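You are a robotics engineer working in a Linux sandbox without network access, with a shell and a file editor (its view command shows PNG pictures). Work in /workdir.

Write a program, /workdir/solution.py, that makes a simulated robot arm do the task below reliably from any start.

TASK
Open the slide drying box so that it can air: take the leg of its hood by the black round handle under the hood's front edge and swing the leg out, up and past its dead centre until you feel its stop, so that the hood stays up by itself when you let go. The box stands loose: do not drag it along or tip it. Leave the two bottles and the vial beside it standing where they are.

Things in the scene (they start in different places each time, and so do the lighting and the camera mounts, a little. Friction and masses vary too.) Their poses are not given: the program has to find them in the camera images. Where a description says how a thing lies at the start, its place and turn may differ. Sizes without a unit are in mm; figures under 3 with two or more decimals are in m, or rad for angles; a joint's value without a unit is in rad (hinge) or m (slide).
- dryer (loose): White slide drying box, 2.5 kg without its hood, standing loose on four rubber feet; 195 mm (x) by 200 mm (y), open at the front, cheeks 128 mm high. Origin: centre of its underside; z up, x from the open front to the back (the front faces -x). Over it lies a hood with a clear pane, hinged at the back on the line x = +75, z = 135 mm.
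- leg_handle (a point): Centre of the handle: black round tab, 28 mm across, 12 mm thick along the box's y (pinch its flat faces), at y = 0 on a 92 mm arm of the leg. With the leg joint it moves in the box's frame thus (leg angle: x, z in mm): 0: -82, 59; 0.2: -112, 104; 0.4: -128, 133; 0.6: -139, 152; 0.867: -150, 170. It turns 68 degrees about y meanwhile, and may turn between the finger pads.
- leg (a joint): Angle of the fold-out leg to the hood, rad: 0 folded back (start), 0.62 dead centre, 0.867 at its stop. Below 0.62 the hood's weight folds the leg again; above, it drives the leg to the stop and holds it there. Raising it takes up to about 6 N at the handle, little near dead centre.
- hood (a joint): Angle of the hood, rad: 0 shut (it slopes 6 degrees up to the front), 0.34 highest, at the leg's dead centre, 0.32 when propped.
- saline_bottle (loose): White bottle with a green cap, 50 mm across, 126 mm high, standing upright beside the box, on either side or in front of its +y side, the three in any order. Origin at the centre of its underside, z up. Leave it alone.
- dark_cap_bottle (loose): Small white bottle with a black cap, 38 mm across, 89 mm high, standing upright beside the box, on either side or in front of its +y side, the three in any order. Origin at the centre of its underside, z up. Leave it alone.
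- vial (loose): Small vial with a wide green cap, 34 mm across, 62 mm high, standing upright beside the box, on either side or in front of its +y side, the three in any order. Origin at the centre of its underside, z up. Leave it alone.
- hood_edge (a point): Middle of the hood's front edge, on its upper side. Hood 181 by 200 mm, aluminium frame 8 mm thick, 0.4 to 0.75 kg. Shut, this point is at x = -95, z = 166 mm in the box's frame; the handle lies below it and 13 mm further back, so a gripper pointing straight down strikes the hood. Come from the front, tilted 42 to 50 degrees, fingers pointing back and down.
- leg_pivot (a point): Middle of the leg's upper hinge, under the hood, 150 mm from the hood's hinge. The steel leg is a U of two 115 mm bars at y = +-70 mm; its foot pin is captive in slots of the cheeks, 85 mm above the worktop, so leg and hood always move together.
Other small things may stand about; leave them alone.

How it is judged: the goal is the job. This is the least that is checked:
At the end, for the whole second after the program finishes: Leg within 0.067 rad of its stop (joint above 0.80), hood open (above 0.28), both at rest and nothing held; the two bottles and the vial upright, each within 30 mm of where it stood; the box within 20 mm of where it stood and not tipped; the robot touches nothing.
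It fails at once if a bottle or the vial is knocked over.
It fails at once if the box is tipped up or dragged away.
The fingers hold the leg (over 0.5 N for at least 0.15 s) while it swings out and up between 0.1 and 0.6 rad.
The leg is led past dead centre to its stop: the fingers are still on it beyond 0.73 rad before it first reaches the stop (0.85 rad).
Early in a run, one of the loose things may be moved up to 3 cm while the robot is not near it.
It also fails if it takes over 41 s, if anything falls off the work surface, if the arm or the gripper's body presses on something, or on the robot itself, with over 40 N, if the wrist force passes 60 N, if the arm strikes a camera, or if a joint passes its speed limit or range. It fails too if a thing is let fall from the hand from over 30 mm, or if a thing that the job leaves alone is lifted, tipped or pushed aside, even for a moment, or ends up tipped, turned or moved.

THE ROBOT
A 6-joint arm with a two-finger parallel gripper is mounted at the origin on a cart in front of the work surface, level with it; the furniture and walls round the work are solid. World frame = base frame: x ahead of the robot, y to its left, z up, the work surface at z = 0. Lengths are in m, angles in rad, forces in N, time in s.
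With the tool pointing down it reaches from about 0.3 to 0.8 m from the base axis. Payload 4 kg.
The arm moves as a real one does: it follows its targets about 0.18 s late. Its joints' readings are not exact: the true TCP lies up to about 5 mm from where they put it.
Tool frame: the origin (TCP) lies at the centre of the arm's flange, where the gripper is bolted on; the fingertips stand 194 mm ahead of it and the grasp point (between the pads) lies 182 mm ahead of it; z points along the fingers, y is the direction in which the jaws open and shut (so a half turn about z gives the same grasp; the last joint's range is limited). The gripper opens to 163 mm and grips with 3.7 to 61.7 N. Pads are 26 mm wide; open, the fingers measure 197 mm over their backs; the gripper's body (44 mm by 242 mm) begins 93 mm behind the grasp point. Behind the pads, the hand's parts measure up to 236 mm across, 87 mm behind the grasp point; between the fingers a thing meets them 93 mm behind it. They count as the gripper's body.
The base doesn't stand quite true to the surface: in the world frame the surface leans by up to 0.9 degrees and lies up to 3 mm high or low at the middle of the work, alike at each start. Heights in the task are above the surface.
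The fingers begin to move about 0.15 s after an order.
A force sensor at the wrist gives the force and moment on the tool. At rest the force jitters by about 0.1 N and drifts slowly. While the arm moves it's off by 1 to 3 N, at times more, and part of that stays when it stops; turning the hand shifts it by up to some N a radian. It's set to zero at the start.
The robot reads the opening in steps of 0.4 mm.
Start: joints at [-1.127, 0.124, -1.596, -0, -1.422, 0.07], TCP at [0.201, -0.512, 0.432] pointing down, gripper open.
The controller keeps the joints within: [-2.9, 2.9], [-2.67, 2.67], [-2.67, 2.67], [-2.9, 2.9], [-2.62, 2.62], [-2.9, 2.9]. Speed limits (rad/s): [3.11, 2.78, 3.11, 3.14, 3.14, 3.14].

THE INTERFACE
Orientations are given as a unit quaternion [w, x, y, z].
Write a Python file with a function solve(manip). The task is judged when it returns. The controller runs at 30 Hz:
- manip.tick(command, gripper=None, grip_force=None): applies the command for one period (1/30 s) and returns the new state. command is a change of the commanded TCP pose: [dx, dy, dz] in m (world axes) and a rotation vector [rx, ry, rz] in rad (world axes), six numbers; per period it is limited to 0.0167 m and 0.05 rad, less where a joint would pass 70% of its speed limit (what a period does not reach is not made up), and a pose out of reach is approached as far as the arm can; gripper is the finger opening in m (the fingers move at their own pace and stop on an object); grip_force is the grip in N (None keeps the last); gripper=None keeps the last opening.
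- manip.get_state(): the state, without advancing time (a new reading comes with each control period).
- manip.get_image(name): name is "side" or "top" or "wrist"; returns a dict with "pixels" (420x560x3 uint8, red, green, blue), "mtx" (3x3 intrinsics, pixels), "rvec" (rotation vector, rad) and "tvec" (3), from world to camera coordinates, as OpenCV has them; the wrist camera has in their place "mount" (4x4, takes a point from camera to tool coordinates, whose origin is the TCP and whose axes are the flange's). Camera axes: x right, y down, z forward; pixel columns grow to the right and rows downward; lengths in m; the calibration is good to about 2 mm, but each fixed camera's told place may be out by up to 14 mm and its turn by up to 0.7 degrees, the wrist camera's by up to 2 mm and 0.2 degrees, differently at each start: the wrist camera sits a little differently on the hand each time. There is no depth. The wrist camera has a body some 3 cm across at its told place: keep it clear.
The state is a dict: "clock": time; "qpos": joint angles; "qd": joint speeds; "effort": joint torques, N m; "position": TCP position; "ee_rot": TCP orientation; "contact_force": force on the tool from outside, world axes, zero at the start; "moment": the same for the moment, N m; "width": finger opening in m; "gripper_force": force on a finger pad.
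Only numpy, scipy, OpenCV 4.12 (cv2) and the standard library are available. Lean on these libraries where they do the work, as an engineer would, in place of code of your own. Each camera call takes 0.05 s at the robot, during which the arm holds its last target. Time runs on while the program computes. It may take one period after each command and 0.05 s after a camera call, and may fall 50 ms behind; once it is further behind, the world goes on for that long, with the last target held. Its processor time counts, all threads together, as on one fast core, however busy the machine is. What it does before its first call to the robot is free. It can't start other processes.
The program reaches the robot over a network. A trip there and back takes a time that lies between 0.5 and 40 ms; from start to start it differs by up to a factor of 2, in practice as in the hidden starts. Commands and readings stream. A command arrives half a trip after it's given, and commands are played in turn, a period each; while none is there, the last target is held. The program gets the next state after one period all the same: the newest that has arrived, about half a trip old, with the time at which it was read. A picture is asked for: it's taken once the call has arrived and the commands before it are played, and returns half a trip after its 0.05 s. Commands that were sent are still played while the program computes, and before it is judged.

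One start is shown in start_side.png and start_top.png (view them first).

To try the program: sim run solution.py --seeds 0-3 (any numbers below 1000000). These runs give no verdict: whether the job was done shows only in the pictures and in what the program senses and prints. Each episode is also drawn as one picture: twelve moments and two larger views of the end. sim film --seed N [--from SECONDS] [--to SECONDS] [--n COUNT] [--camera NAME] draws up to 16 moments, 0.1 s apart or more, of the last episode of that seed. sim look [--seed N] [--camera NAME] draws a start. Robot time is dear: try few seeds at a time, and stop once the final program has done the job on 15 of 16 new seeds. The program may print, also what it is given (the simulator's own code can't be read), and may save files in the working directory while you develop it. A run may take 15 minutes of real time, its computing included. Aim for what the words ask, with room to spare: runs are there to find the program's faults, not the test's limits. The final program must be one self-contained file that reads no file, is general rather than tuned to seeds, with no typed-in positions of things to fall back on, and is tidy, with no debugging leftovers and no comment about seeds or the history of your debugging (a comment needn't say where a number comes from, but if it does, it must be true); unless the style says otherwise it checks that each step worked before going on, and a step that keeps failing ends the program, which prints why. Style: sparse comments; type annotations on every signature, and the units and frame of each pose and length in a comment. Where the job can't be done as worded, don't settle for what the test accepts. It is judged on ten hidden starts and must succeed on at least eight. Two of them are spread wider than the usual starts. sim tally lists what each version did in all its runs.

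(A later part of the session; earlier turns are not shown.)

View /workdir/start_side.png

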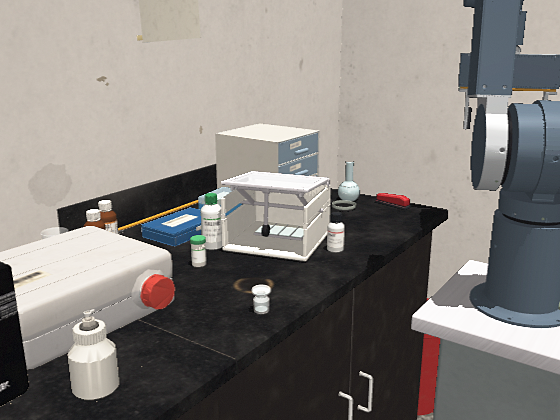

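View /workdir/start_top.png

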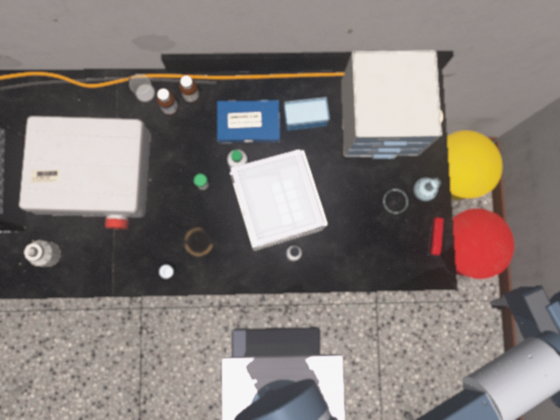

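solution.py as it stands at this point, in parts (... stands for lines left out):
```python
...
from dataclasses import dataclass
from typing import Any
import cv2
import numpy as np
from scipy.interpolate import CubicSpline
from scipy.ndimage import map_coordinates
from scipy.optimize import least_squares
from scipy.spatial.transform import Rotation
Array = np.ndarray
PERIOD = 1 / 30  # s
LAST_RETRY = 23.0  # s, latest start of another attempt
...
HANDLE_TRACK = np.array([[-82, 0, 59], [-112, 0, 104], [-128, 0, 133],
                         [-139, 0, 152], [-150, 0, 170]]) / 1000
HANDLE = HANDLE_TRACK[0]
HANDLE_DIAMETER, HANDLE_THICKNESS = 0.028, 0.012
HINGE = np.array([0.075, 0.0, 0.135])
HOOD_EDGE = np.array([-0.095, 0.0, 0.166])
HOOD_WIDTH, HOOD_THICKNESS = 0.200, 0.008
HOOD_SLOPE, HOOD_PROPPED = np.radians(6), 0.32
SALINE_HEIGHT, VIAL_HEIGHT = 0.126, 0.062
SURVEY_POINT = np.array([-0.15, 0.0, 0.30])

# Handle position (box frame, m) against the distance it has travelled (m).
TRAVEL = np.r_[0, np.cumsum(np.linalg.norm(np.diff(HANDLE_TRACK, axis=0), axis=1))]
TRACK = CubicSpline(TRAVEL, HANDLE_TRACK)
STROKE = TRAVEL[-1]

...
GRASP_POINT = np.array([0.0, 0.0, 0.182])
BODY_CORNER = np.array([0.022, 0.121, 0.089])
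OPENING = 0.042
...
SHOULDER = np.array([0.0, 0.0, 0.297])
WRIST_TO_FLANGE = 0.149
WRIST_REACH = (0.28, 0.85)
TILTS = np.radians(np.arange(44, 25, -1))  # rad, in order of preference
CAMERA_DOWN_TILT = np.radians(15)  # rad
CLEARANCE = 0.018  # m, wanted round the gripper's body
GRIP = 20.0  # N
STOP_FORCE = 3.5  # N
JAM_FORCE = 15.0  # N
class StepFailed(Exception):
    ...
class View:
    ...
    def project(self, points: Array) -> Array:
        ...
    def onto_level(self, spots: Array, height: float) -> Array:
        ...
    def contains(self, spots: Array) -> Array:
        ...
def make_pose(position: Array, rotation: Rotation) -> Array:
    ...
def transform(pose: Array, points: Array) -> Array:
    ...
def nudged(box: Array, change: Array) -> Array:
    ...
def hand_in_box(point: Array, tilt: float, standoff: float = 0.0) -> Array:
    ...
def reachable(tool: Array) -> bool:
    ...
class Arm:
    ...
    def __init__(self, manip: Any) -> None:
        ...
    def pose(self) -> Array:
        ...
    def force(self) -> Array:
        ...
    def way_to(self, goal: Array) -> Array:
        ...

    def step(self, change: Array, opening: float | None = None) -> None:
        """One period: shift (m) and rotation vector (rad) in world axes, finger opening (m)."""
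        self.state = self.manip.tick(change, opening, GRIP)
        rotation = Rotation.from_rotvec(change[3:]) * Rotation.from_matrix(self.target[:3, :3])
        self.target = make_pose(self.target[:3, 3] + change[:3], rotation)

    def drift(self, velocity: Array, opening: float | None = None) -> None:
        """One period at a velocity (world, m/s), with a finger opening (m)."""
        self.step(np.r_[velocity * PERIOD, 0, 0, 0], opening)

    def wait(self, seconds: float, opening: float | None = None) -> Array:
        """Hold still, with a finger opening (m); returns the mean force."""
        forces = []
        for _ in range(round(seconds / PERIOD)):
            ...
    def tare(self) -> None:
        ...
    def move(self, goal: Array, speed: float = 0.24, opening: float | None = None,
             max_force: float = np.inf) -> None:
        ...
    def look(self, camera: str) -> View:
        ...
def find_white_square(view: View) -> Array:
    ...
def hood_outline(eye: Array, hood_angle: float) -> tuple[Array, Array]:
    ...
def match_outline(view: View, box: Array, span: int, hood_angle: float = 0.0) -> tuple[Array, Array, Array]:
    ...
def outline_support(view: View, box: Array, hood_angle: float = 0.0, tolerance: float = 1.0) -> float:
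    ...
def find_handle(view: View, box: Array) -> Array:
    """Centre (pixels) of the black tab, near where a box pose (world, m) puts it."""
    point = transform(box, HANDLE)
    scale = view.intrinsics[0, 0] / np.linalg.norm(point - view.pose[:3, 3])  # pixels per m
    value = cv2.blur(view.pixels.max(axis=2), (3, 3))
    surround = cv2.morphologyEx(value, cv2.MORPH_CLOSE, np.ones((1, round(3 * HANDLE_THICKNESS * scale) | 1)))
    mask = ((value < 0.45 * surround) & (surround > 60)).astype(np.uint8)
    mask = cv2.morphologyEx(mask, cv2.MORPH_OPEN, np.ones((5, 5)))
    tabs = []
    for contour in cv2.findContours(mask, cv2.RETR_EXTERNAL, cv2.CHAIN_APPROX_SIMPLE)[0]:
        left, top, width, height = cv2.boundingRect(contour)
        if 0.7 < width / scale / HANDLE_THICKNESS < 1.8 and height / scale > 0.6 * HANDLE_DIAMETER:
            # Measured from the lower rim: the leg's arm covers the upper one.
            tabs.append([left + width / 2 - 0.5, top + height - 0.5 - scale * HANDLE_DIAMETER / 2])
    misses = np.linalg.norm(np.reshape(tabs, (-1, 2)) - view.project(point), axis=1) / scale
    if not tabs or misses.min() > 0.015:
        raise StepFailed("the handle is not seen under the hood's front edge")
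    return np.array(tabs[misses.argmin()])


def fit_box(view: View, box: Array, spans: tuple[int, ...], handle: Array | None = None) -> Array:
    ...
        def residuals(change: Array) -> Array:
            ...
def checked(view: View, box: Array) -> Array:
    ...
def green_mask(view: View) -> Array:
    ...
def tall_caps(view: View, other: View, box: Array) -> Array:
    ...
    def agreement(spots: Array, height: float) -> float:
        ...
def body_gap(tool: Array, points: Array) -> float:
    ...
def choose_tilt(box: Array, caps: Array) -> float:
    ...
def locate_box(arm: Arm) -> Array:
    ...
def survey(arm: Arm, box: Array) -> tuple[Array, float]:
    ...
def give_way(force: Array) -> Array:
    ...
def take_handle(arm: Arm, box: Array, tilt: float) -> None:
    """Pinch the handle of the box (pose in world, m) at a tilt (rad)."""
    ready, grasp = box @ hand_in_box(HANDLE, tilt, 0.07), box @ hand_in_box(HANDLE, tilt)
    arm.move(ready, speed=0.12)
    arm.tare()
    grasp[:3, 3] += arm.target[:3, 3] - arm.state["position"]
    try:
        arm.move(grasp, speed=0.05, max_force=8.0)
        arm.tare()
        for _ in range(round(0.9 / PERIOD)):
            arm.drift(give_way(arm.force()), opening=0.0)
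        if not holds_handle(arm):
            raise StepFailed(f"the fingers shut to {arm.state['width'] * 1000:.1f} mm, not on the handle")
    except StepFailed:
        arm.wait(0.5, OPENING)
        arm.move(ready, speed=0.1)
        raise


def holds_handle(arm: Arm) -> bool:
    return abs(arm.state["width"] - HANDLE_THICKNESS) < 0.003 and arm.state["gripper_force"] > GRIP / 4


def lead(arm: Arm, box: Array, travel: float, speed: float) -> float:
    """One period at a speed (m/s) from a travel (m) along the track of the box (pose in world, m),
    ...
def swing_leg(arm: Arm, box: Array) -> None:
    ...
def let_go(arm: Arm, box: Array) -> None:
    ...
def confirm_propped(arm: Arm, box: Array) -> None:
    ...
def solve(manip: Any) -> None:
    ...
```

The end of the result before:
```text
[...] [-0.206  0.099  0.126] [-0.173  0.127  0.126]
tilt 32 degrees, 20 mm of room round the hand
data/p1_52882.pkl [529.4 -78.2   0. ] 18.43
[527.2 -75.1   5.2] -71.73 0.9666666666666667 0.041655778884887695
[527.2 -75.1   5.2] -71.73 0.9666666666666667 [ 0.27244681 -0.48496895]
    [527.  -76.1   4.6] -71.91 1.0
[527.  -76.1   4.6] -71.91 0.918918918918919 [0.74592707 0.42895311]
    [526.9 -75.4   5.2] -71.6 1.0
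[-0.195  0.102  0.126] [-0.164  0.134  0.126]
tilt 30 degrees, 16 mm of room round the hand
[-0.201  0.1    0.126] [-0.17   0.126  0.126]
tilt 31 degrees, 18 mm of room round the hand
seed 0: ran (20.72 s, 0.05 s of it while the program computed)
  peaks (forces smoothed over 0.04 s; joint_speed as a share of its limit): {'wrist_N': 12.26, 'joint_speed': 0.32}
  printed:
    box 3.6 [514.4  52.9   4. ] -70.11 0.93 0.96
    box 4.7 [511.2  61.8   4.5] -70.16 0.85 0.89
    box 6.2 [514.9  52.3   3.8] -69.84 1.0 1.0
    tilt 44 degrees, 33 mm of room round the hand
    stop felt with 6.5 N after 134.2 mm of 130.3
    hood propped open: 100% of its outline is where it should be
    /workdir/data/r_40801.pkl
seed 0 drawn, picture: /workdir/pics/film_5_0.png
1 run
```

```bash
cd /workdir; cat > tr.py <<'E'
from solution import *
import pickle,sys
np.set_printoptions(suppress=True,precision=1,linewidth=200)
L,I,Bs=pickle.load(open(sys.argv[1],'rb'));b=Bs[-1]
i0=[i for i,l in enumerate(L) if l[1]==0][0]
for c,g,s in L[i0-60:i0+290:4]:
    T=np.linalg.inv(b)@make_pose(s['position'],Rotation.from_quat(s['ee_rot'],scalar_first=True))
    F=s['contact_force']@b[:3,:3]
    print('%.2f'%s['clock'],g,transform(T,GRASP_POINT)*1e3,'v',c[:3]@b[:3,:3]*3e4,'F',F,'res %.1f'%(F@[.52,0,-.85]),'w %.1f %.1f'%(s['width']*1e3,s['gripper_force']))
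out=[]
for (p,K,T,t),b in zip(I[1:],Bs+[Bs[-1]]):
    v=View(p,K,T);P,n,e=match_outline(v,b,12,0 if len(out)<3 else .32);u=v.project(transform(b,P));J=p[...,::-1].copy()
    for a in u: cv2.circle(J,a.round().astype(int).tolist(),1,(0,0,255),-1)
    out.append(J)
cv2.imwrite('m.png',np.vstack([np.hstack(out[:2]),np.hstack(out[2:4])]))
E
python3 tr.py data/r_40801.pkl
```

View /workdir/m.png

View /workdir/pics/film_5_0.png

```text
7.32 None [-130.8    0.3  110.8] v [0. 0. 0.] F [ 0.   0.  -0.3] res 0.3 w 42.1 0.0
7.45 None [-130.5    0.2  110.5] v [ 13.6  -0.  -14.3] F [ 0.   0.1 -0.2] res 0.2 w 42.1 0.0
7.58 None [-129.8    0.3  109.8] v [ 27.9  -0.1 -29.5] F [ 0.   0.4 -0.3] res 0.3 w 42.1 0.0
7.72 None [-127.5    0.3  107.4] v [ 39.9  -0.1 -42.1] F [-0.3  0.2 -0.3] res 0.1 w 42.1 0.0
7.85 None [-123.3    0.1  103. ] v [ 48.5  -0.2 -51.2] F [-0.   0.3  0. ] res -0.0 w 42.1 0.0
7.98 None [-117.7   -0.    97.1] v [ 53.   -0.2 -55.9] F [ 0.1 -0.7 -0.3] res 0.3 w 42.1 0.0
8.12 None [-111.2   -0.1   90.3] v [ 53.   -0.2 -55.9] F [-0.3 -0.2  0. ] res -0.2 w 42.1 0.0
8.25 None [-104.2   -0.1   82.9] v [ 48.5  -0.2 -51.2] F [ 0.6 -0.1 -0.2] res 0.5 w 42.1 0.0
8.38 None [-97.4  -0.1  75.7] v [ 39.9  -0.1 -42.1] F [ 0.2 -0.4  0.2] res -0.0 w 42.1 0.0
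8.52 None [-91.3  -0.2  69.3] v [ 27.9  -0.1 -29.5] F [-0.5 -0.2 -0.4] res 0.1 w 42.1 0.0
8.65 None [-86.4  -0.2  64.1] v [ 13.6  -0.  -14.3] F [ 1.1 -0.4 -0.9] res 1.3 w 42.1 0.0
8.78 None [-83.1  -0.3  60.7] v [0. 0. 0.] F [ 0.3  0.7 -0.5] res 0.6 w 42.1 0.0
8.92 None [-81.7  -0.2  59.2] v [0. 0. 0.] F [ 0.1 -0.2 -0.2] res 0.2 w 42.1 0.0
9.05 None [-81.5   0.   59. ] v [0. 0. 0.] F [ 0.2 -0.2 -0.3] res 0.4 w 42.1 0.0
9.18 None [-81.5   0.1  59. ] v [0. 0. 0.] F [ 0.1 -0.2 -0.2] res 0.2 w 42.1 0.0
9.32 0.0 [-81.4  -0.   58.9] v [0. 0. 0.] F [ 0.1 -0.1 -0.4] res 0.4 w 42.1 0.0
9.45 0.0 [-81.4  -0.1  58.8] v [0. 0. 0.] F [ 0.1 -0.1 -0.3] res 0.3 w 42.1 0.0
9.58 0.0 [-81.3  -0.2  58.7] v [0. 0. 0.] F [ 0.1 -0.1 -0.3] res 0.3 w 25.5 0.0
9.72 0.0 [-81.4   0.9  58.7] v [0.4 1.  0.4] F [0.7 2.8 1.9] res -1.2 w 12.0 20.0
9.85 0.0 [-81.4   0.9  58.7] v [0.2 0.5 0.1] F [-0.1  2.3  1.2] res -1.1 w 12.0 20.0
9.98 0.0 [-81.4   0.9  58.7] v [-0.1  0.6  0. ] F [-0.9  2.8  0.1] res -0.6 w 12.0 20.0
10.12 0.0 [-81.3   0.8  58.7] v [-0.7  1.3  0. ] F [-2.3  5.1  1.4] res -2.4 w 12.0 20.0
10.25 None [-81.3   0.8  58.7] v [-8.4  1.8 10. ] F [-3.1  5.4  2.9] res -4.0 w 12.0 20.0
10.38 None [-81.3   0.8  58.7] v [-11.2   2.3  13.5] F [-4.   7.   1.3] res -3.2 w 12.0 20.0
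10.52 None [-81.5   0.8  58.9] v [-15.4   3.6  17.9] F [-1.2 10.  -4.8] res 3.5 w 12.0 20.0
10.65 None [-82.    0.7  59.6] v [-20.5   3.8  24.1] F [-0.7  9.6 -7.1] res 5.7 w 12.0 20.0
10.78 None [-83.4   0.4  61.4] v [-21.4   3.4  28. ] F [ 1.2  8.9 -5.8] res 5.6 w 12.0 20.0
10.92 None [-85.7   0.4  64.6] v [-20.3   3.   28.6] F [ 2.1  8.2 -5.4] res 5.6 w 12.0 20.0
11.05 None [-88.2   0.5  68.3] v [-19.7   2.3  29. ] F [ 2.1  6.7 -5. ] res 5.4 w 12.0 20.0
11.18 None [-90.7   0.5  72. ] v [-19.1   1.5  29.3] F [ 1.9  4.5 -5.4] res 5.6 w 12.0 20.0
11.32 None [-93.4   0.6  76. ] v [-18.7   1.2  29.6] F [ 3.1  3.  -4.7] res 5.6 w 12.0 20.0
11.45 None [-96.9   0.7  81.4] v [-18.   -0.   29.8] F [ 4.7 -2.5 -3.8] res 5.7 w 12.0 20.0
11.58 None [-100.1    0.7   86.4] v [-17.1  -1.5  30.3] F [ 5.3 -5.2 -2.6] res 5.0 w 12.0 20.0
11.72 None [-102.6    0.7   90.3] v [-16.6  -1.4  30.7] F [ 5.7 -4.5 -2.4] res 5.0 w 12.0 20.0
11.85 None [-105.     0.7   94.3] v [-16.6  -1.2  30.6] F [ 5.1 -4.2 -2.6] res 4.9 w 12.0 20.0
11.98 None [-107.4    0.7   98.3] v [-16.6  -0.7  30.6] F [ 4.5 -3.  -3. ] res 4.9 w 12.0 20.0
12.12 None [-109.7    0.7  102.4] v [-16.6  -0.7  30.6] F [ 4.2 -2.7 -3.1] res 4.8 w 12.0 20.0
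12.25 None [-112.     0.8  106.7] v [-16.4  -1.   30.7] F [ 3.7 -3.3 -3. ] res 4.5 w 12.0 20.0
12.38 None [-114.3    0.8  110.8] v [-16.5  -0.7  30.7] F [ 3.7 -3.2 -3. ] res 4.4 w 12.0 20.0
12.52 None [-116.6    0.8  114.9] v [-16.5  -0.7  30.7] F [ 3.9 -2.7 -3. ] res 4.6 w 12.0 20.0
12.65 None [-118.8    0.8  119.2] v [-16.3  -0.7  30.8] F [ 4.4 -2.8 -2.4] res 4.3 w 12.0 20.0
12.78 None [-121.     0.8  123.3] v [-16.3  -0.8  30.8] F [ 4.3 -2.9 -2.3] res 4.2 w 12.0 20.0
12.92 None [-123.2    0.8  127.5] v [-16.6  -0.5  30.7] F [ 4.9 -2.4 -2.6] res 4.7 w 12.0 20.0
13.05 None [-125.4    0.8  131.6] v [-16.5  -0.2  30.7] F [ 5.1 -1.9 -2.1] res 4.4 w 12.0 20.0
13.18 None [-127.6    0.8  135.8] v [-16.7  -0.1  30.6] F [ 4.6 -1.7 -1.9] res 4.0 w 12.0 20.0
13.32 None [-129.8    0.8  139.9] v [-17.   -0.3  30.5] F [ 5.5 -1.6 -2. ] res 4.5 w 12.0 20.0
13.45 None [-132.     0.8  144. ] v [-16.4  -0.1  29.2] F [ 4.5 -1.6 -1.1] res 3.3 w 12.0 20.0
13.58 None [-134.3    0.8  148.1] v [-13.5  -0.1  24. ] F [ 5.2 -1.5 -1.5] res 4.0 w 12.0 20.0
13.72 None [-136.3    0.9  151.8] v [-10.8  -0.   19.9] F [ 5.  -1.7 -1.6] res 3.9 w 12.0 20.0
13.85 None [-138.1    0.9  154.9] v [-8.7 -0.2 16.4] F [ 5.1 -1.7 -1.2] res 3.7 w 12.0 20.0
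13.98 None [-139.5    0.9  157.5] v [-7.2 -0.4 13.5] F [ 4.9 -1.7 -0.7] res 3.1 w 12.0 20.0
14.12 None [-140.7    0.9  159.6] v [-5.8 -0.1 11.1] F [ 5.  -1.3 -1.1] res 3.5 w 12.0 20.0
14.25 None [-141.7    0.9  161.4] v [-4.6 -0.1  9.2] F [ 4.9 -1.6 -1.2] res 3.6 w 12.0 20.0
14.38 None [-142.5    0.9  162.9] v [-3.6 -0.2  7.7] F [ 5.2 -1.8 -1.3] res 3.8 w 12.0 20.0
14.52 None [-143.2    0.9  164.1] v [-3.  -0.3  6.3] F [ 4.7 -1.9 -1.1] res 3.4 w 12.0 20.0
14.65 None [-143.8    0.9  165.1] v [-2.3 -0.4  5.3] F [ 4.9 -2.2 -1.3] res 3.6 w 12.0 20.0
14.78 None [-144.3    0.9  165.9] v [-1.9 -0.5  4.6] F [ 4.6 -2.3 -1.1] res 3.4 w 12.0 20.0
14.92 None [-144.7    0.9  166.6] v [-1.9 -0.6  4.5] F [ 4.8 -2.3 -1.5] res 3.8 w 12.0 20.0
15.05 None [-145.1    0.9  167.3] v [-2.  -0.7  4.5] F [ 4.6 -2.5 -1.1] res 3.3 w 12.0 20.0
15.18 None [-145.4    0.9  167.9] v [-2.1 -0.7  4.5] F [ 4.2 -2.6 -1.3] res 3.2 w 12.0 20.0
15.32 None [-145.8    0.9  168.5] v [-2.  -0.6  4.5] F [ 4.5 -2.7 -1.3] res 3.5 w 12.0 20.0
15.45 None [-146.2    0.9  169.2] v [-2.  -0.8  4.5] F [ 4.2 -2.5 -1.2] res 3.2 w 12.0 20.0
15.58 None [-146.5    0.9  169.8] v [-2.  -0.7  4.5] F [ 4.5 -2.9 -1.4] res 3.5 w 12.0 20.0
15.72 None [-146.9    0.9  170.5] v [-2.  -0.5  4.5] F [ 4.2 -2.7 -1.2] res 3.2 w 12.0 20.0
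15.85 None [-147.3    1.   171.1] v [-2.1 -0.7  4.4] F [ 3.9 -2.9 -1.3] res 3.2 w 12.0 20.0
15.98 None [-147.6    0.9  171.7] v [-2.3 -0.7  4.3] F [ 3.7 -2.8 -1.5] res 3.2 w 12.0 20.0
16.12 None [-148.     1.   172.3] v [-2.2 -0.6  4.4] F [ 3.5 -2.6 -1.5] res 3.1 w 12.0 20.0
16.25 None [-148.3    0.9  172.9] v [-2.3 -0.5  4.3] F [ 3.5 -2.3 -1.7] res 3.3 w 12.0 20.0
16.38 None [-148.4    0.9  173. ] v [ 7.1  0.  -9.9] F [ 8.   0.1 -6.9] res 10.0 w 12.0 20.0
16.52 0.042 [-148.4    0.9  173. ] v [0. 0. 0.] F [ 8.2  0.3 -7.3] res 10.4 w 12.0 20.0
16.65 0.042 [-148.5    1.   173.1] v [0. 0. 0.] F [-0.8  0.3  0.6] res -0.9 w 13.5 0.0
16.78 0.042 [-148.5    1.1  173.3] v [0. 0. 0.] F [ 0.1 -0.2 -0.4] res 0.4 w 34.7 0.0
16.92 0.042 [-148.5    1.1  173.3] v [0. 0. 0.] F [-0.  -0.  -0.3] res 0.2 w 41.7 0.0
17.05 0.042 [-148.5    1.1  173.3] v [0. 0. 0.] F [ 0.1 -0.  -0.4] res 0.4 w 42.1 0.0
17.18 None [-148.5    1.1  173.3] v [-36.1   0.   59. ] F [ 0.1 -0.1 -0.4] res 0.3 w 42.1 0.0
17.32 None [-149.     0.6  174.7] v [-60.8   0.   99.3] F [ 0.4 -0.1 -1. ] res 1.0 w 42.1 0.0
17.45 None [-154.2    0.2  183.7] v [-57.    0.   93.2] F [ 0.3 -0.4 -1.3] res 1.2 w 42.1 0.0
17.58 None [-162.6    1.3  197.1] v [-26.6   0.   43.4] F [-0.3  0.3 -0.6] res 0.4 w 42.1 0.0
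17.72 None [-169.3    1.7  207.5] v [0. 0. 0.] F [-1.1 -0.7  0.1] res -0.6 w 42.1 0.0
17.85 None [-171.6    1.2  211.1] v [0. 0. 0.] F [-0.4  0.2 -0.4] res 0.2 w 42.1 0.0
17.98 None [-171.6    0.5  211.4] v [0. 0. 0.] F [-0.2 -0.1 -0.4] res 0.2 w 42.1 0.0
18.12 None [-171.6    0.5  211.7] v [35.9 -0.2 47.2] F [-0.   0.3 -0.3] res 0.2 w 42.1 0.0
18.25 None [-172.3   -0.1  212.1] v [122.   -0.8 160.7] F [-0.1 -0.6 -1. ] res 0.8 w 42.1 0.0
18.38 None [-171.5    0.2  217.3] v [178.   -1.2 234.4] F [-0.5  1.  -0.1] res -0.2 w 42.1 0.0
18.52 None [-166.    -0.4  230.8] v [190.   -1.3 250.1] F [-0.5 -0.7 -1. ] res 0.6 w 42.1 0.0
18.65 None [-159.6   -1.8  249.8] v [154.9  -1.  204. ] F [-0.7 -0.4 -1.6] res 1.0 w 42.1 0.0
18.78 None [-154.9   -1.1  272.9] v [ 81.5  -0.6 107.4] F [ 0.1 -0.1  1.3] res -1.1 w 42.1 0.0
18.92 None [-151.9    0.7  292. ] v [0. 0. 0.] F [0.3 0.8 0.6] res -0.4 w 42.1 0.0
```

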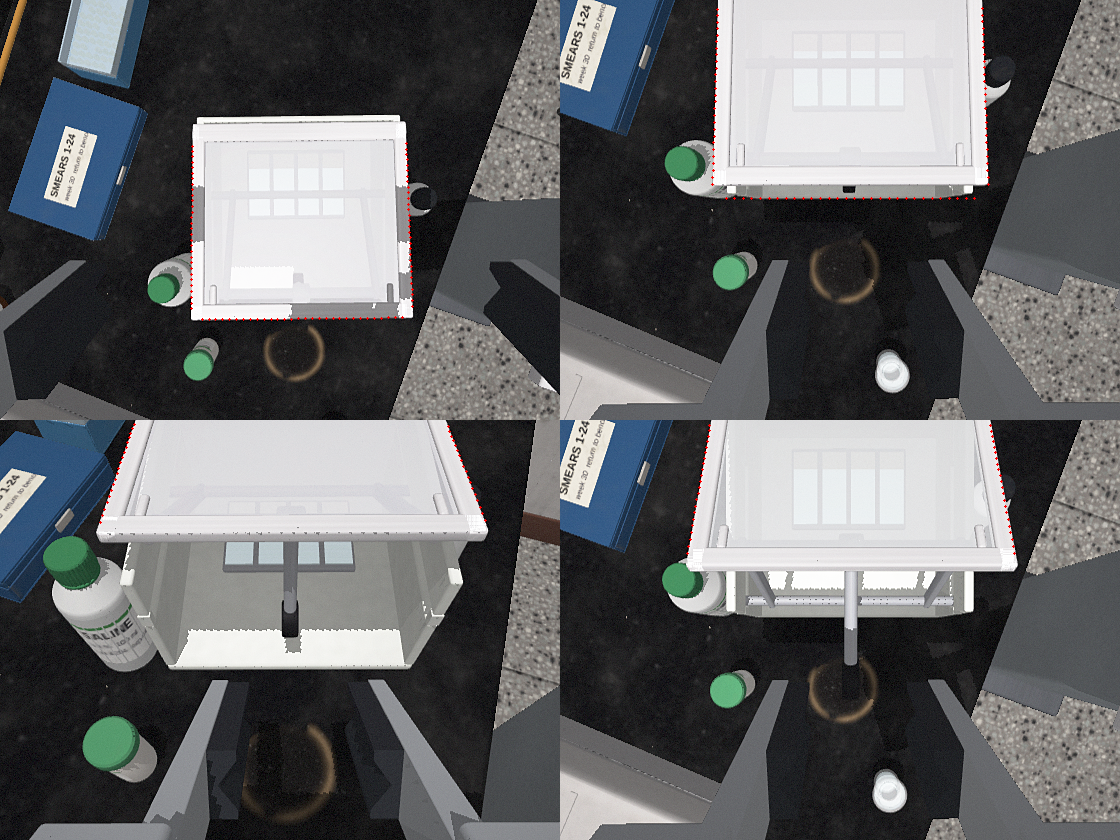

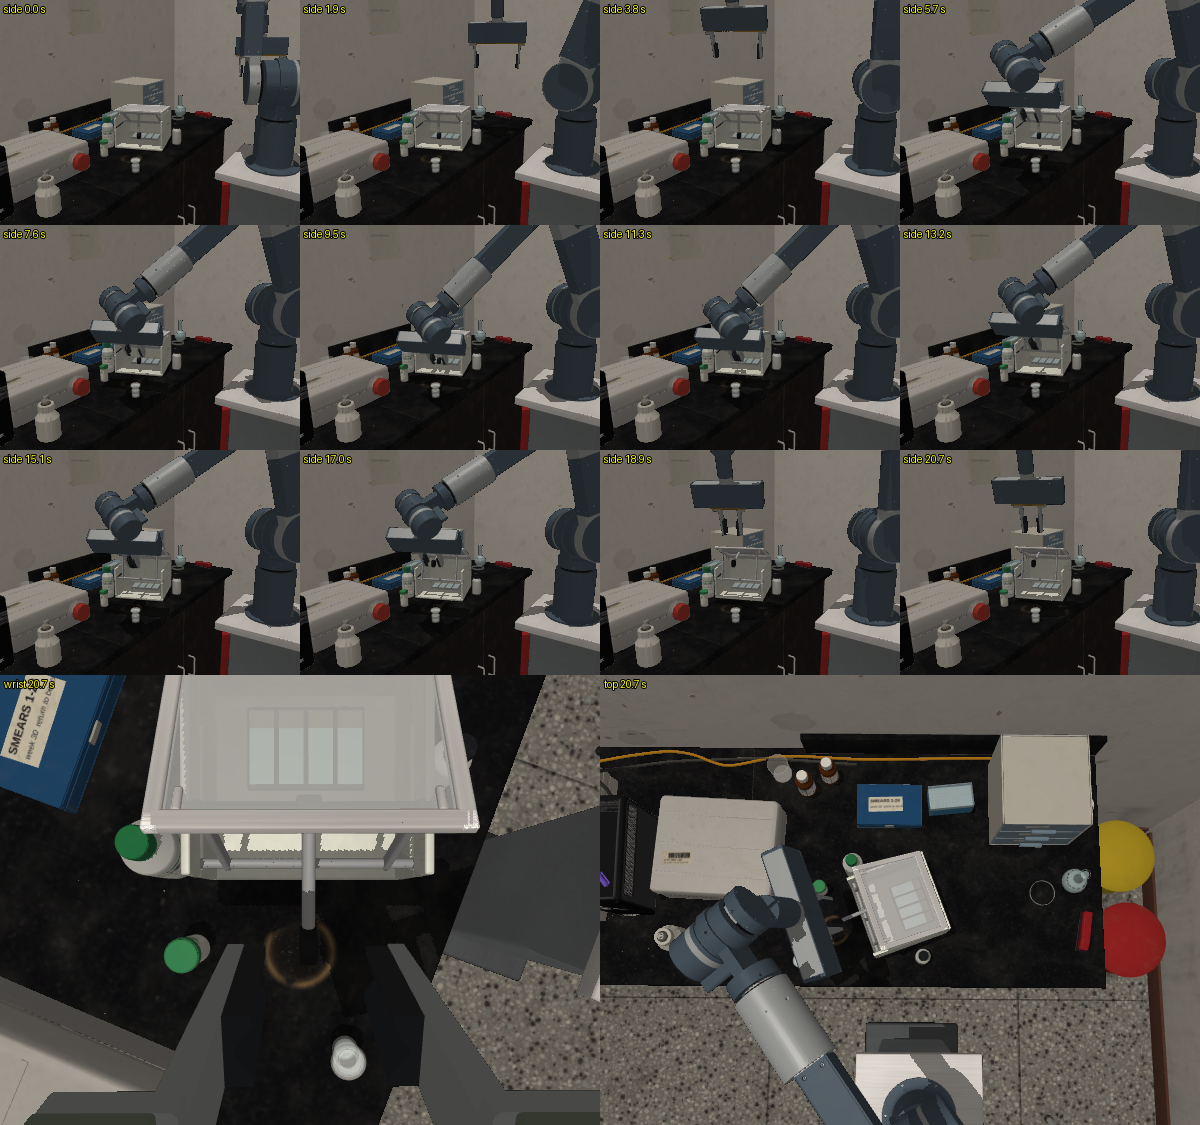

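```bash
cd /workdir; python3 - <<'E'
s=open('solution.py').read()
s=s.replace("SURVEY_POINT = np.array([-0.15,","SURVEY_POINT = np.array([-0.12,")
s=s.replace("misses.min() > 0.015","misses.min() > 0.02")
a=s.index("        arm.tare()\n        for _ in range(round(0.9");b=s.index("    except StepFailed:\n        arm.wait(0.5")
s=s[:a]+"        pinch(arm)\n"+s[b:]
s=s.replace('''def holds_handle(''','''def pinch(arm: Arm) -> None:
    arm.tare()
    before = np.array(arm.state["position"])  # world, m
    for _ in range(round(1.0 / PERIOD)):
        arm.wait(PERIOD, opening=0.0)
        if holds_handle(arm):
            break
    arm.wait(0.1)
    # The fingers pull the arm onto the handle's centre; its target must follow or it shoves the box.
    arm.step(np.r_[arm.state["position"] - before, 0, 0, 0])
    for _ in range(round(0.4 / PERIOD)):
        arm.drift(give_way(arm.force()))
    if not holds_handle(arm):
        raise StepFailed(f"the fingers shut to {arm.state['width'] * 1000:.1f} mm, not on the handle")


def holds_handle(''')
s=s.replace('''    def drift(self, velocity: Array, opening: float | None = None) -> None:
        """One period at a velocity (world, m/s), with a finger opening (m)."""
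        self.step(np.r_[velocity * PERIOD, 0, 0, 0], opening)''','''    def drift(self, velocity: Array) -> None:
        """One period at a velocity (world, m/s)."""
        self.step(np.r_[velocity * PERIOD, 0, 0, 0])''')
open('solution.py','w').write(s)
E
cat solution.py wrap.txt > dev.py; sim run dev.py --seeds 11; sim run dev.py --seeds 14;  sim run dev.py --seeds 7; sim run dev.py --seeds 9
```

```text
seed 11: ran (20.26 s, 0.12 s of it while the program computed)
  peaks (forces smoothed over 0.04 s; joint_speed as a share of its limit): {'wrist_N': 13.48, 'joint_speed': 0.39}
  printed:
    box 3.1 [494.6 -68.7   3.1] -100.29 0.98 0.98
    box 4.4 [494.8 -68.9   3.2] -100.32 0.94 0.97
    box 5.8 [495.3 -70.4   3.1] -100.11 0.97 0.97
    tilt 30 degrees, 15 mm of room round the hand
    stop felt with 7.4 N after 133.6 mm of 130.3
    hood propped open: 100% of its outline is where it should be
    /workdir/data/r_91215.pkl
seed 11 drawn, picture: /workdir/pics/film_6_11.png
1 run
seed 14: ran (13.52 s, 0.11 s of it while the program computed)
  peaks (forces smoothed over 0.04 s; joint_speed as a share of its limit): {'wrist_N': 1.27, 'joint_speed': 0.32}
  printed:
    box 3.6 [537.1  43.3   3.3] -58.69 0.96 0.96
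    box 4.8 [537.1  42.9   3.3] -58.73 0.93 0.93
    attempt 1 failed: the handle is not seen under the hood's front edge
    box 7.8 [537.8  43.1   4.3] -58.76 0.93 0.93
    attempt 2 failed: the handle is not seen under the hood's front edge
    box 10.7 [537.9  43.2   4.4] -58.75 0.93 0.93
    attempt 3 failed: the handle is not seen under the hood's front edge
    giving up: the box is not known to be open
    /workdir/data/r_14868.pkl
seed 14 drawn, picture: /workdir/pics/film_7_14.png
1 run
seed 7: ran (20.32 s, 0.09 s of it while the program computed)
  peaks (forces smoothed over 0.04 s; joint_speed as a share of its limit): {'wrist_N': 13.42, 'joint_speed': 0.38}
  printed:
    box 3.5 [520.6  16.5   4.4] -101.41 0.96 0.96
    box 4.8 [520.9  15.9   4. ] -101.39 0.98 0.98
    box 6.2 [521.5  15.6   4.5] -101.33 0.95 0.95
    tilt 32 degrees, 19 mm of room round the hand
    stop felt with 8.0 N after 132.2 mm of 130.3
    hood propped open: 100% of its outline is where it should be
    /workdir/data/r_64159.pkl
seed 7 drawn, picture: /workdir/pics/film_8_7.png
1 run
seed 9: ran (20.08 s, 0.1 s of it while the program computed)
  peaks (forces smoothed over 0.04 s; joint_speed as a share of its limit): {'wrist_N': 13.62, 'joint_speed': 0.35}
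  printed:
    box 3.3 [571.1 -67.5   4.5] -64.14 0.97 0.97
    box 4.5 [571.  -67.6   4.4] -64.19 0.94 0.94
    box 6.0 [571.2 -68.2   5. ] -64.25 0.93 0.95
    tilt 44 degrees, 40 mm of room round the hand
    stop felt with 8.5 N after 132.1 mm of 130.3
    hood propped open: 98% of its outline is where it should be
    /workdir/data/r_64193.pkl
seed 9 drawn, picture: /workdir/pics/film_9_9.png
1 run
```

```bash
cd /workdir; python3 tr.py data/r_91215.pkl | sed -n '14,40p;58,76p'; python3 tr.py data/r_64193.pkl | sed -n '16,32p;58,72p'; python3 -c "
import pickle,cv2,numpy as np
L,I,B=pickle.load(open('data/r_14868.pkl','rb'))
p=I[3][0];cv2.imwrite('m.png',cv2.resize(p[...,::-1],None,fx=2,fy=2));np.set_printoptions(linewidth=200);print(p.max(2)[170:226:4,270:310:2])"; sim film --seed 11 --from 7.5 --to 11.5 --n 6 --camera side
```

View /workdir/m.png

```text
8.92 None [-81.4   0.1  59.7] v [0. 0. 0.] F [ 0.1 -0.1  0.3] res -0.2 w 42.1 0.0
9.05 None [-81.4   0.1  59.6] v [0. 0. 0.] F [-0.3 -0.3  0.1] res -0.2 w 42.1 0.0
9.18 0.0 [-81.3   0.1  59.5] v [0. 0. 0.] F [ 0.  -0.1  0.1] res -0.1 w 42.1 0.0
9.32 0.0 [-81.2   0.   59.4] v [0. 0. 0.] F [ 0.  -0.2  0.2] res -0.1 w 42.1 0.0
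9.45 0.0 [-81.2   0.   59.3] v [0. 0. 0.] F [-0.2 -0.1  0.2] res -0.2 w 25.5 0.0
9.58 None [-81.2   1.3  59.3] v [0. 0. 0.] F [0.3 3.3 1.7] res -1.3 w 12.0 20.0
9.72 None [-81.3   1.3  59.3] v [-0.1  0.6  0. ] F [0.2 2.5 0.6] res -0.4 w 12.0 20.0
9.85 None [-81.2   1.3  59.2] v [-0.1  0.6  1.9] F [-2.3  2.4  8.2] res -8.1 w 12.0 20.0
9.98 None [-81.2   1.3  59.2] v [-0.8  0.8  3.7] F [-3.3  2.9 10.4] res -10.5 w 12.0 20.0
10.12 None [-81.2   1.3  59.2] v [-7.2  1.   9.6] F [-3.7  3.4  9.7] res -10.2 w 12.0 20.0
10.25 None [-81.2   1.3  59.2] v [-10.2   1.5  12.6] F [-4.2  4.   5.8] res -7.1 w 12.0 20.0
10.38 None [-81.3   1.3  59.4] v [-14.5   2.   16.5] F [-1.5  6.2 -4.7] res 3.2 w 12.0 20.0
10.52 None [-81.9   1.3  60.2] v [-19.8   2.2  21.9] F [-3.   6.3 -8.7] res 5.8 w 12.0 20.0
10.65 None [-83.1   1.3  61.9] v [-23.1   1.7  26.7] F [-2.9  5.  -8.6] res 5.8 w 12.0 20.0
10.78 None [-85.1   1.3  64.7] v [-21.6   1.6  27.8] F [-0.2  4.5 -7.2] res 6.0 w 12.0 20.0
10.92 None [-87.5   1.3  68.1] v [-20.    1.4  28.9] F [ 2.2  4.4 -5.3] res 5.6 w 12.0 20.0
11.05 None [-90.2   1.3  71.8] v [-19.3   1.2  29.2] F [ 3.1  4.1 -3.7] res 4.8 w 12.0 20.0
11.18 None [-93.5   1.3  76.6] v [-18.8   0.8  29.5] F [ 3.7  1.7 -3.6] res 5.0 w 12.0 20.0
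11.32 None [-97.3   1.4  82.1] v [-17.7  -0.   30. ] F [ 5.6 -1.2 -1.9] res 4.5 w 12.0 20.0
11.45 None [-100.2    1.4   86.4] v [-17.1  -0.4  30.3] F [ 5.6 -1.8 -2.3] res 4.9 w 12.0 20.0
11.58 None [-102.7    1.3   90.3] v [-17.   -0.2  30.4] F [ 4.9 -1.7 -2.9] res 5.0 w 12.0 20.0
11.72 None [-105.2    1.4   94.3] v [-16.9  -0.1  30.4] F [ 4.9 -1.7 -2.4] res 4.6 w 12.0 20.0
11.85 None [-107.7    1.4   98.5] v [-16.6  -0.4  30.6] F [ 4.5 -3.  -2.7] res 4.6 w 12.0 20.0
11.98 None [-110.1    1.4  102.6] v [-16.7  -0.8  30.6] F [ 3.6 -3.1 -3. ] res 4.4 w 12.0 20.0
12.12 None [-112.5    1.4  106.8] v [-16.5  -0.8  30.7] F [ 3.5 -3.  -2.6] res 4.0 w 12.0 20.0
12.25 None [-114.8    1.4  110.9] v [-16.5  -1.   30.7] F [ 3.9 -3.3 -3. ] res 4.6 w 12.0 20.0
12.38 None [-117.1    1.4  115.1] v [-16.4  -0.7  30.7] F [ 3.8 -3.5 -2.8] res 4.4 w 12.0 20.0
14.78 None [-146.2    1.2  167.4] v [-2.4 -0.   4.2] F [ 3.2 -0.2 -1.6] res 3.0 w 12.0 20.0
14.92 None [-146.6    1.2  168. ] v [-2.6 -0.   4.2] F [ 2.7  0.1 -1.5] res 2.7 w 12.0 20.0
15.05 None [-146.9    1.2  168.6] v [-2.6 -0.   4.2] F [ 2.6 -0.  -2. ] res 3.0 w 12.0 20.0
15.18 None [-147.2    1.2  169.2] v [-2.6 -0.   4.2] F [ 2.2 -0.  -2.1] res 2.9 w 12.0 20.0
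15.32 None [-147.5    1.2  169.8] v [-2.6 -0.   4.2] F [ 1.9  0.4 -2.1] res 2.8 w 12.0 20.0
15.45 None [-147.9    1.2  170.3] v [-2.7 -0.   4.2] F [ 2.2  0.4 -2.3] res 3.1 w 12.0 20.0
15.58 None [-148.2    1.2  170.9] v [-2.7 -0.   4.2] F [ 1.6  0.5 -2.3] res 2.8 w 12.0 20.0
15.72 None [-148.5    1.2  171.5] v [-2.7  0.1  4.2] F [ 1.8  0.7 -2.1] res 2.8 w 12.0 20.0
15.85 None [-148.8    1.2  172. ] v [-2.7  0.   4.2] F [ 1.9  0.8 -2.2] res 2.8 w 12.0 20.0
15.98 None [-149.2    1.2  172.6] v [-2.7  0.2  4.2] F [ 1.5  1.  -2.2] res 2.7 w 12.0 20.0
16.12 None [-149.2    1.2  172.8] v [  6.4   0.6 -10.2] F [ 4.6  2.6 -8.1] res 9.2 w 12.0 20.0
16.25 0.042 [-149.2    1.1  172.9] v [0. 0. 0.] F [  6.6   3.8 -11. ] res 12.8 w 12.0 20.0
16.38 0.042 [-149.3    1.2  172.9] v [0. 0. 0.] F [  6.7   3.7 -10.9] res 12.8 w 12.0 20.0
16.52 0.042 [-149.4    1.3  173.1] v [0. 0. 0.] F [-0.1 -0.1  0.1] res -0.2 w 28.6 0.0
16.65 0.042 [-149.4    1.3  173.2] v [0. 0. 0.] F [ 0. -0. -0.] res 0.0 w 40.9 0.0
16.78 0.042 [-149.4    1.3  173.1] v [0. 0. 0.] F [ 0.1 -0.1  0. ] res 0.0 w 42.1 0.0
16.92 None [-149.4    1.3  173.1] v [-15.3   0.   48.6] F [-0.  -0.3  0.1] res -0.1 w 42.1 0.0
17.05 None [-149.4    1.2  173.7] v [-32.8   0.  104.2] F [ 0.2 -0.2 -0.6] res 0.6 w 42.1 0.0
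17.18 None [-151.4    0.8  181.6] v [-35.    0.  111.1] F [ 0.9  0.2 -0.9] res 1.2 w 42.1 0.0
9.11 0.0 [-81.5  -0.   59.1] v [0. 0. 0.] F [-0.1 -0.2 -0.2] res 0.1 w 42.1 0.0
9.24 0.0 [-81.4  -0.1  59. ] v [0. 0. 0.] F [-0.1  0.   0.1] res -0.1 w 42.1 0.0
9.38 0.0 [-81.4  -0.1  58.9] v [0. 0. 0.] F [-0.2  0.  -0.1] res -0.0 w 25.5 0.0
9.51 None [-81.5   1.4  59. ] v [0. 0. 0.] F [ 1.8  2.4 -0.6] res 1.4 w 12.0 20.0
9.64 None [-81.5   1.4  59. ] v [0.4 0.8 0. ] F [1.5 2.7 0. ] res 0.7 w 12.0 20.0
9.78 None [-81.5   1.3  58.8] v [0.3 1.9 2.7] F [-0.3  6.5  9.9] res -8.6 w 12.0 20.0
9.91 None [-81.5   1.3  58.8] v [-0.1  2.3  4. ] F [-0.8  7.3 10.8] res -9.6 w 12.0 20.0
10.04 None [-81.5   1.3  58.9] v [-7.6  2.  10.6] F [-1.8  5.8  7.2] res -7.1 w 12.0 20.0
10.18 None [-81.4   1.3  58.9] v [-11.2   1.9  13.5] F [-3.3  5.6  2.4] res -3.7 w 12.0 20.0
10.31 None [-81.5   1.3  59. ] v [-14.8   3.2  18.4] F [ 0.4 10.2 -3.3] res 3.1 w 12.0 20.0
10.44 None [-82.3   1.2  60. ] v [-19.3   4.   25. ] F [ 2.8 11.7 -4.3] res 5.1 w 12.0 20.0
10.57 None [-84.2   1.2  62.4] v [-20.9   3.9  28.3] F [ 2.3 10.2 -4.8] res 5.2 w 12.0 20.0
10.71 None [-86.6   1.3  65.7] v [-20.2   3.1  28.6] F [ 2.8  8.3 -4.8] res 5.6 w 12.0 20.0
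10.84 None [-89.1   1.3  69.3] v [-19.7   2.6  29. ] F [ 2.9  7.  -4. ] res 4.9 w 12.0 20.0
10.97 None [-91.7   1.3  73. ] v [-19.1   2.   29.3] F [ 2.6  5.5 -3.7] res 4.5 w 12.0 20.0
11.11 None [-94.2   1.4  76.7] v [-18.7   1.3  29.6] F [ 2.1  4.7 -3.7] res 4.2 w 12.0 20.0
11.24 None [-96.7   1.3  80.6] v [-18.2   1.3  29.8] F [ 3.1  4.3 -4.5] res 5.4 w 12.0 20.0
14.71 None [-145.8    1.4  167.7] v [-2.  -0.6  4.5] F [ 4.2 -2.2 -1.3] res 3.3 w 12.0 20.0
14.84 None [-146.1    1.4  168.3] v [-2.1 -0.5  4.4] F [ 3.6 -2.5 -1.6] res 3.2 w 12.0 20.0
14.97 None [-146.5    1.4  168.9] v [-2.4 -0.3  4.3] F [ 3.  -1.9 -1.9] res 3.2 w 12.0 20.0
15.11 None [-146.8    1.4  169.5] v [-2.6 -0.3  4.2] F [ 2.3 -1.7 -2.1] res 3.0 w 12.0 20.0
15.24 None [-147.1    1.4  170.1] v [-2.6 -0.1  4.2] F [ 2.1 -1.5 -2.3] res 3.0 w 12.0 20.0
15.38 None [-147.4    1.4  170.7] v [-2.7 -0.   4.2] F [ 1.8 -1.  -2.4] res 3.0 w 12.0 20.0
15.51 None [-147.8    1.4  171.3] v [-2.7  0.   4.2] F [ 1.7 -0.8 -2.7] res 3.1 w 12.0 20.0
15.64 None [-148.1    1.3  171.7] v [-2.7  0.   4.2] F [ 7.   1.1 -6.9] res 9.5 w 12.0 20.0
15.78 None [-148.1    1.3  171.8] v [  6.8   0.8 -10.1] F [ 8.9  3.2 -9.7] res 12.8 w 12.0 20.0
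15.91 0.042 [-148.1    1.3  171.8] v [0. 0. 0.] F [ 9.   3.1 -9.5] res 12.7 w 12.0 20.0
16.04 0.042 [-148.1    1.4  171.9] v [0. 0. 0.] F [ 0.3 -0.6 -0.6] res 0.7 w 17.4 0.0
16.18 0.042 [-148.2    1.6  172.1] v [0. 0. 0.] F [ 0.2 -0.1 -0.1] res 0.2 w 38.2 0.0
16.31 0.042 [-148.2    1.6  172.1] v [0. 0. 0.] F [-0.1 -0.2 -0.1] res 0.0 w 41.7 0.0
16.44 None [-148.2    1.6  172.1] v [-5.5  0.   9. ] F [ 0.3 -0.2  0. ] res 0.1 w 42.1 0.0
16.57 None [-148.2    1.6  172.1] v [-44.5   0.   72.7] F [-0.1 -0.2 -0.2] res 0.1 w 42.1 0.0
[[143 142 145 149 145 145 152  92 103 105 110 110 106 100 154 153 152 151 151 147]
 [146 145 141 142 142 145 145  94 105 107 110 111 110  97 150 146 144 148 148 147]
 [144 141 144 143 141 145 144  94 108 106 110 109 105 104 150 143 150 145 147 146]
 [145 143 140 145 147 144 151  88 105 107 106 113 102 101 151 147 150 146 145 145]
 [144 142 140 145 149 146 148  93 101 109 106 111 104  98 151 143 146 142 147 146]
 [144 145 144 143 146 145 145  94 103 107 107 110 106  98 154 146 144 147 142 142]
 [145 144 145 145 147 150  54  83 103 107 108 110 104 110  47 146 144 144 144 145]
 [146 146 145 143 144 148  34  87 104 106 109 111  96 106  31 152 143 144 144 143]
 [145 147 146 146 147 149  38  54 108 110 106 111 104  68  41 148 142 141 143 149]
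 [140 142 140 144 145 147  39  54  51  50  52  51  57  51  46 151 143 144 141 144]
 [145 144 139 145 148 148  33  58  58  61  55  54  52  54  32 153 141 141 143 138]
 [148 147 139 145 150 147  39  52  57  55  51  54  51  54  39 148 142 143 141 146]
 [150 142 148 141 146 150  60  50  49  48  52  49  48  52  42 151 138 143 144 145]
 [143 145 145 144 140 147  62  55  46  53  56  53  54  45  41 148 137 141 141 143]]
picture: /workdir/pics/part_0_11.png
```

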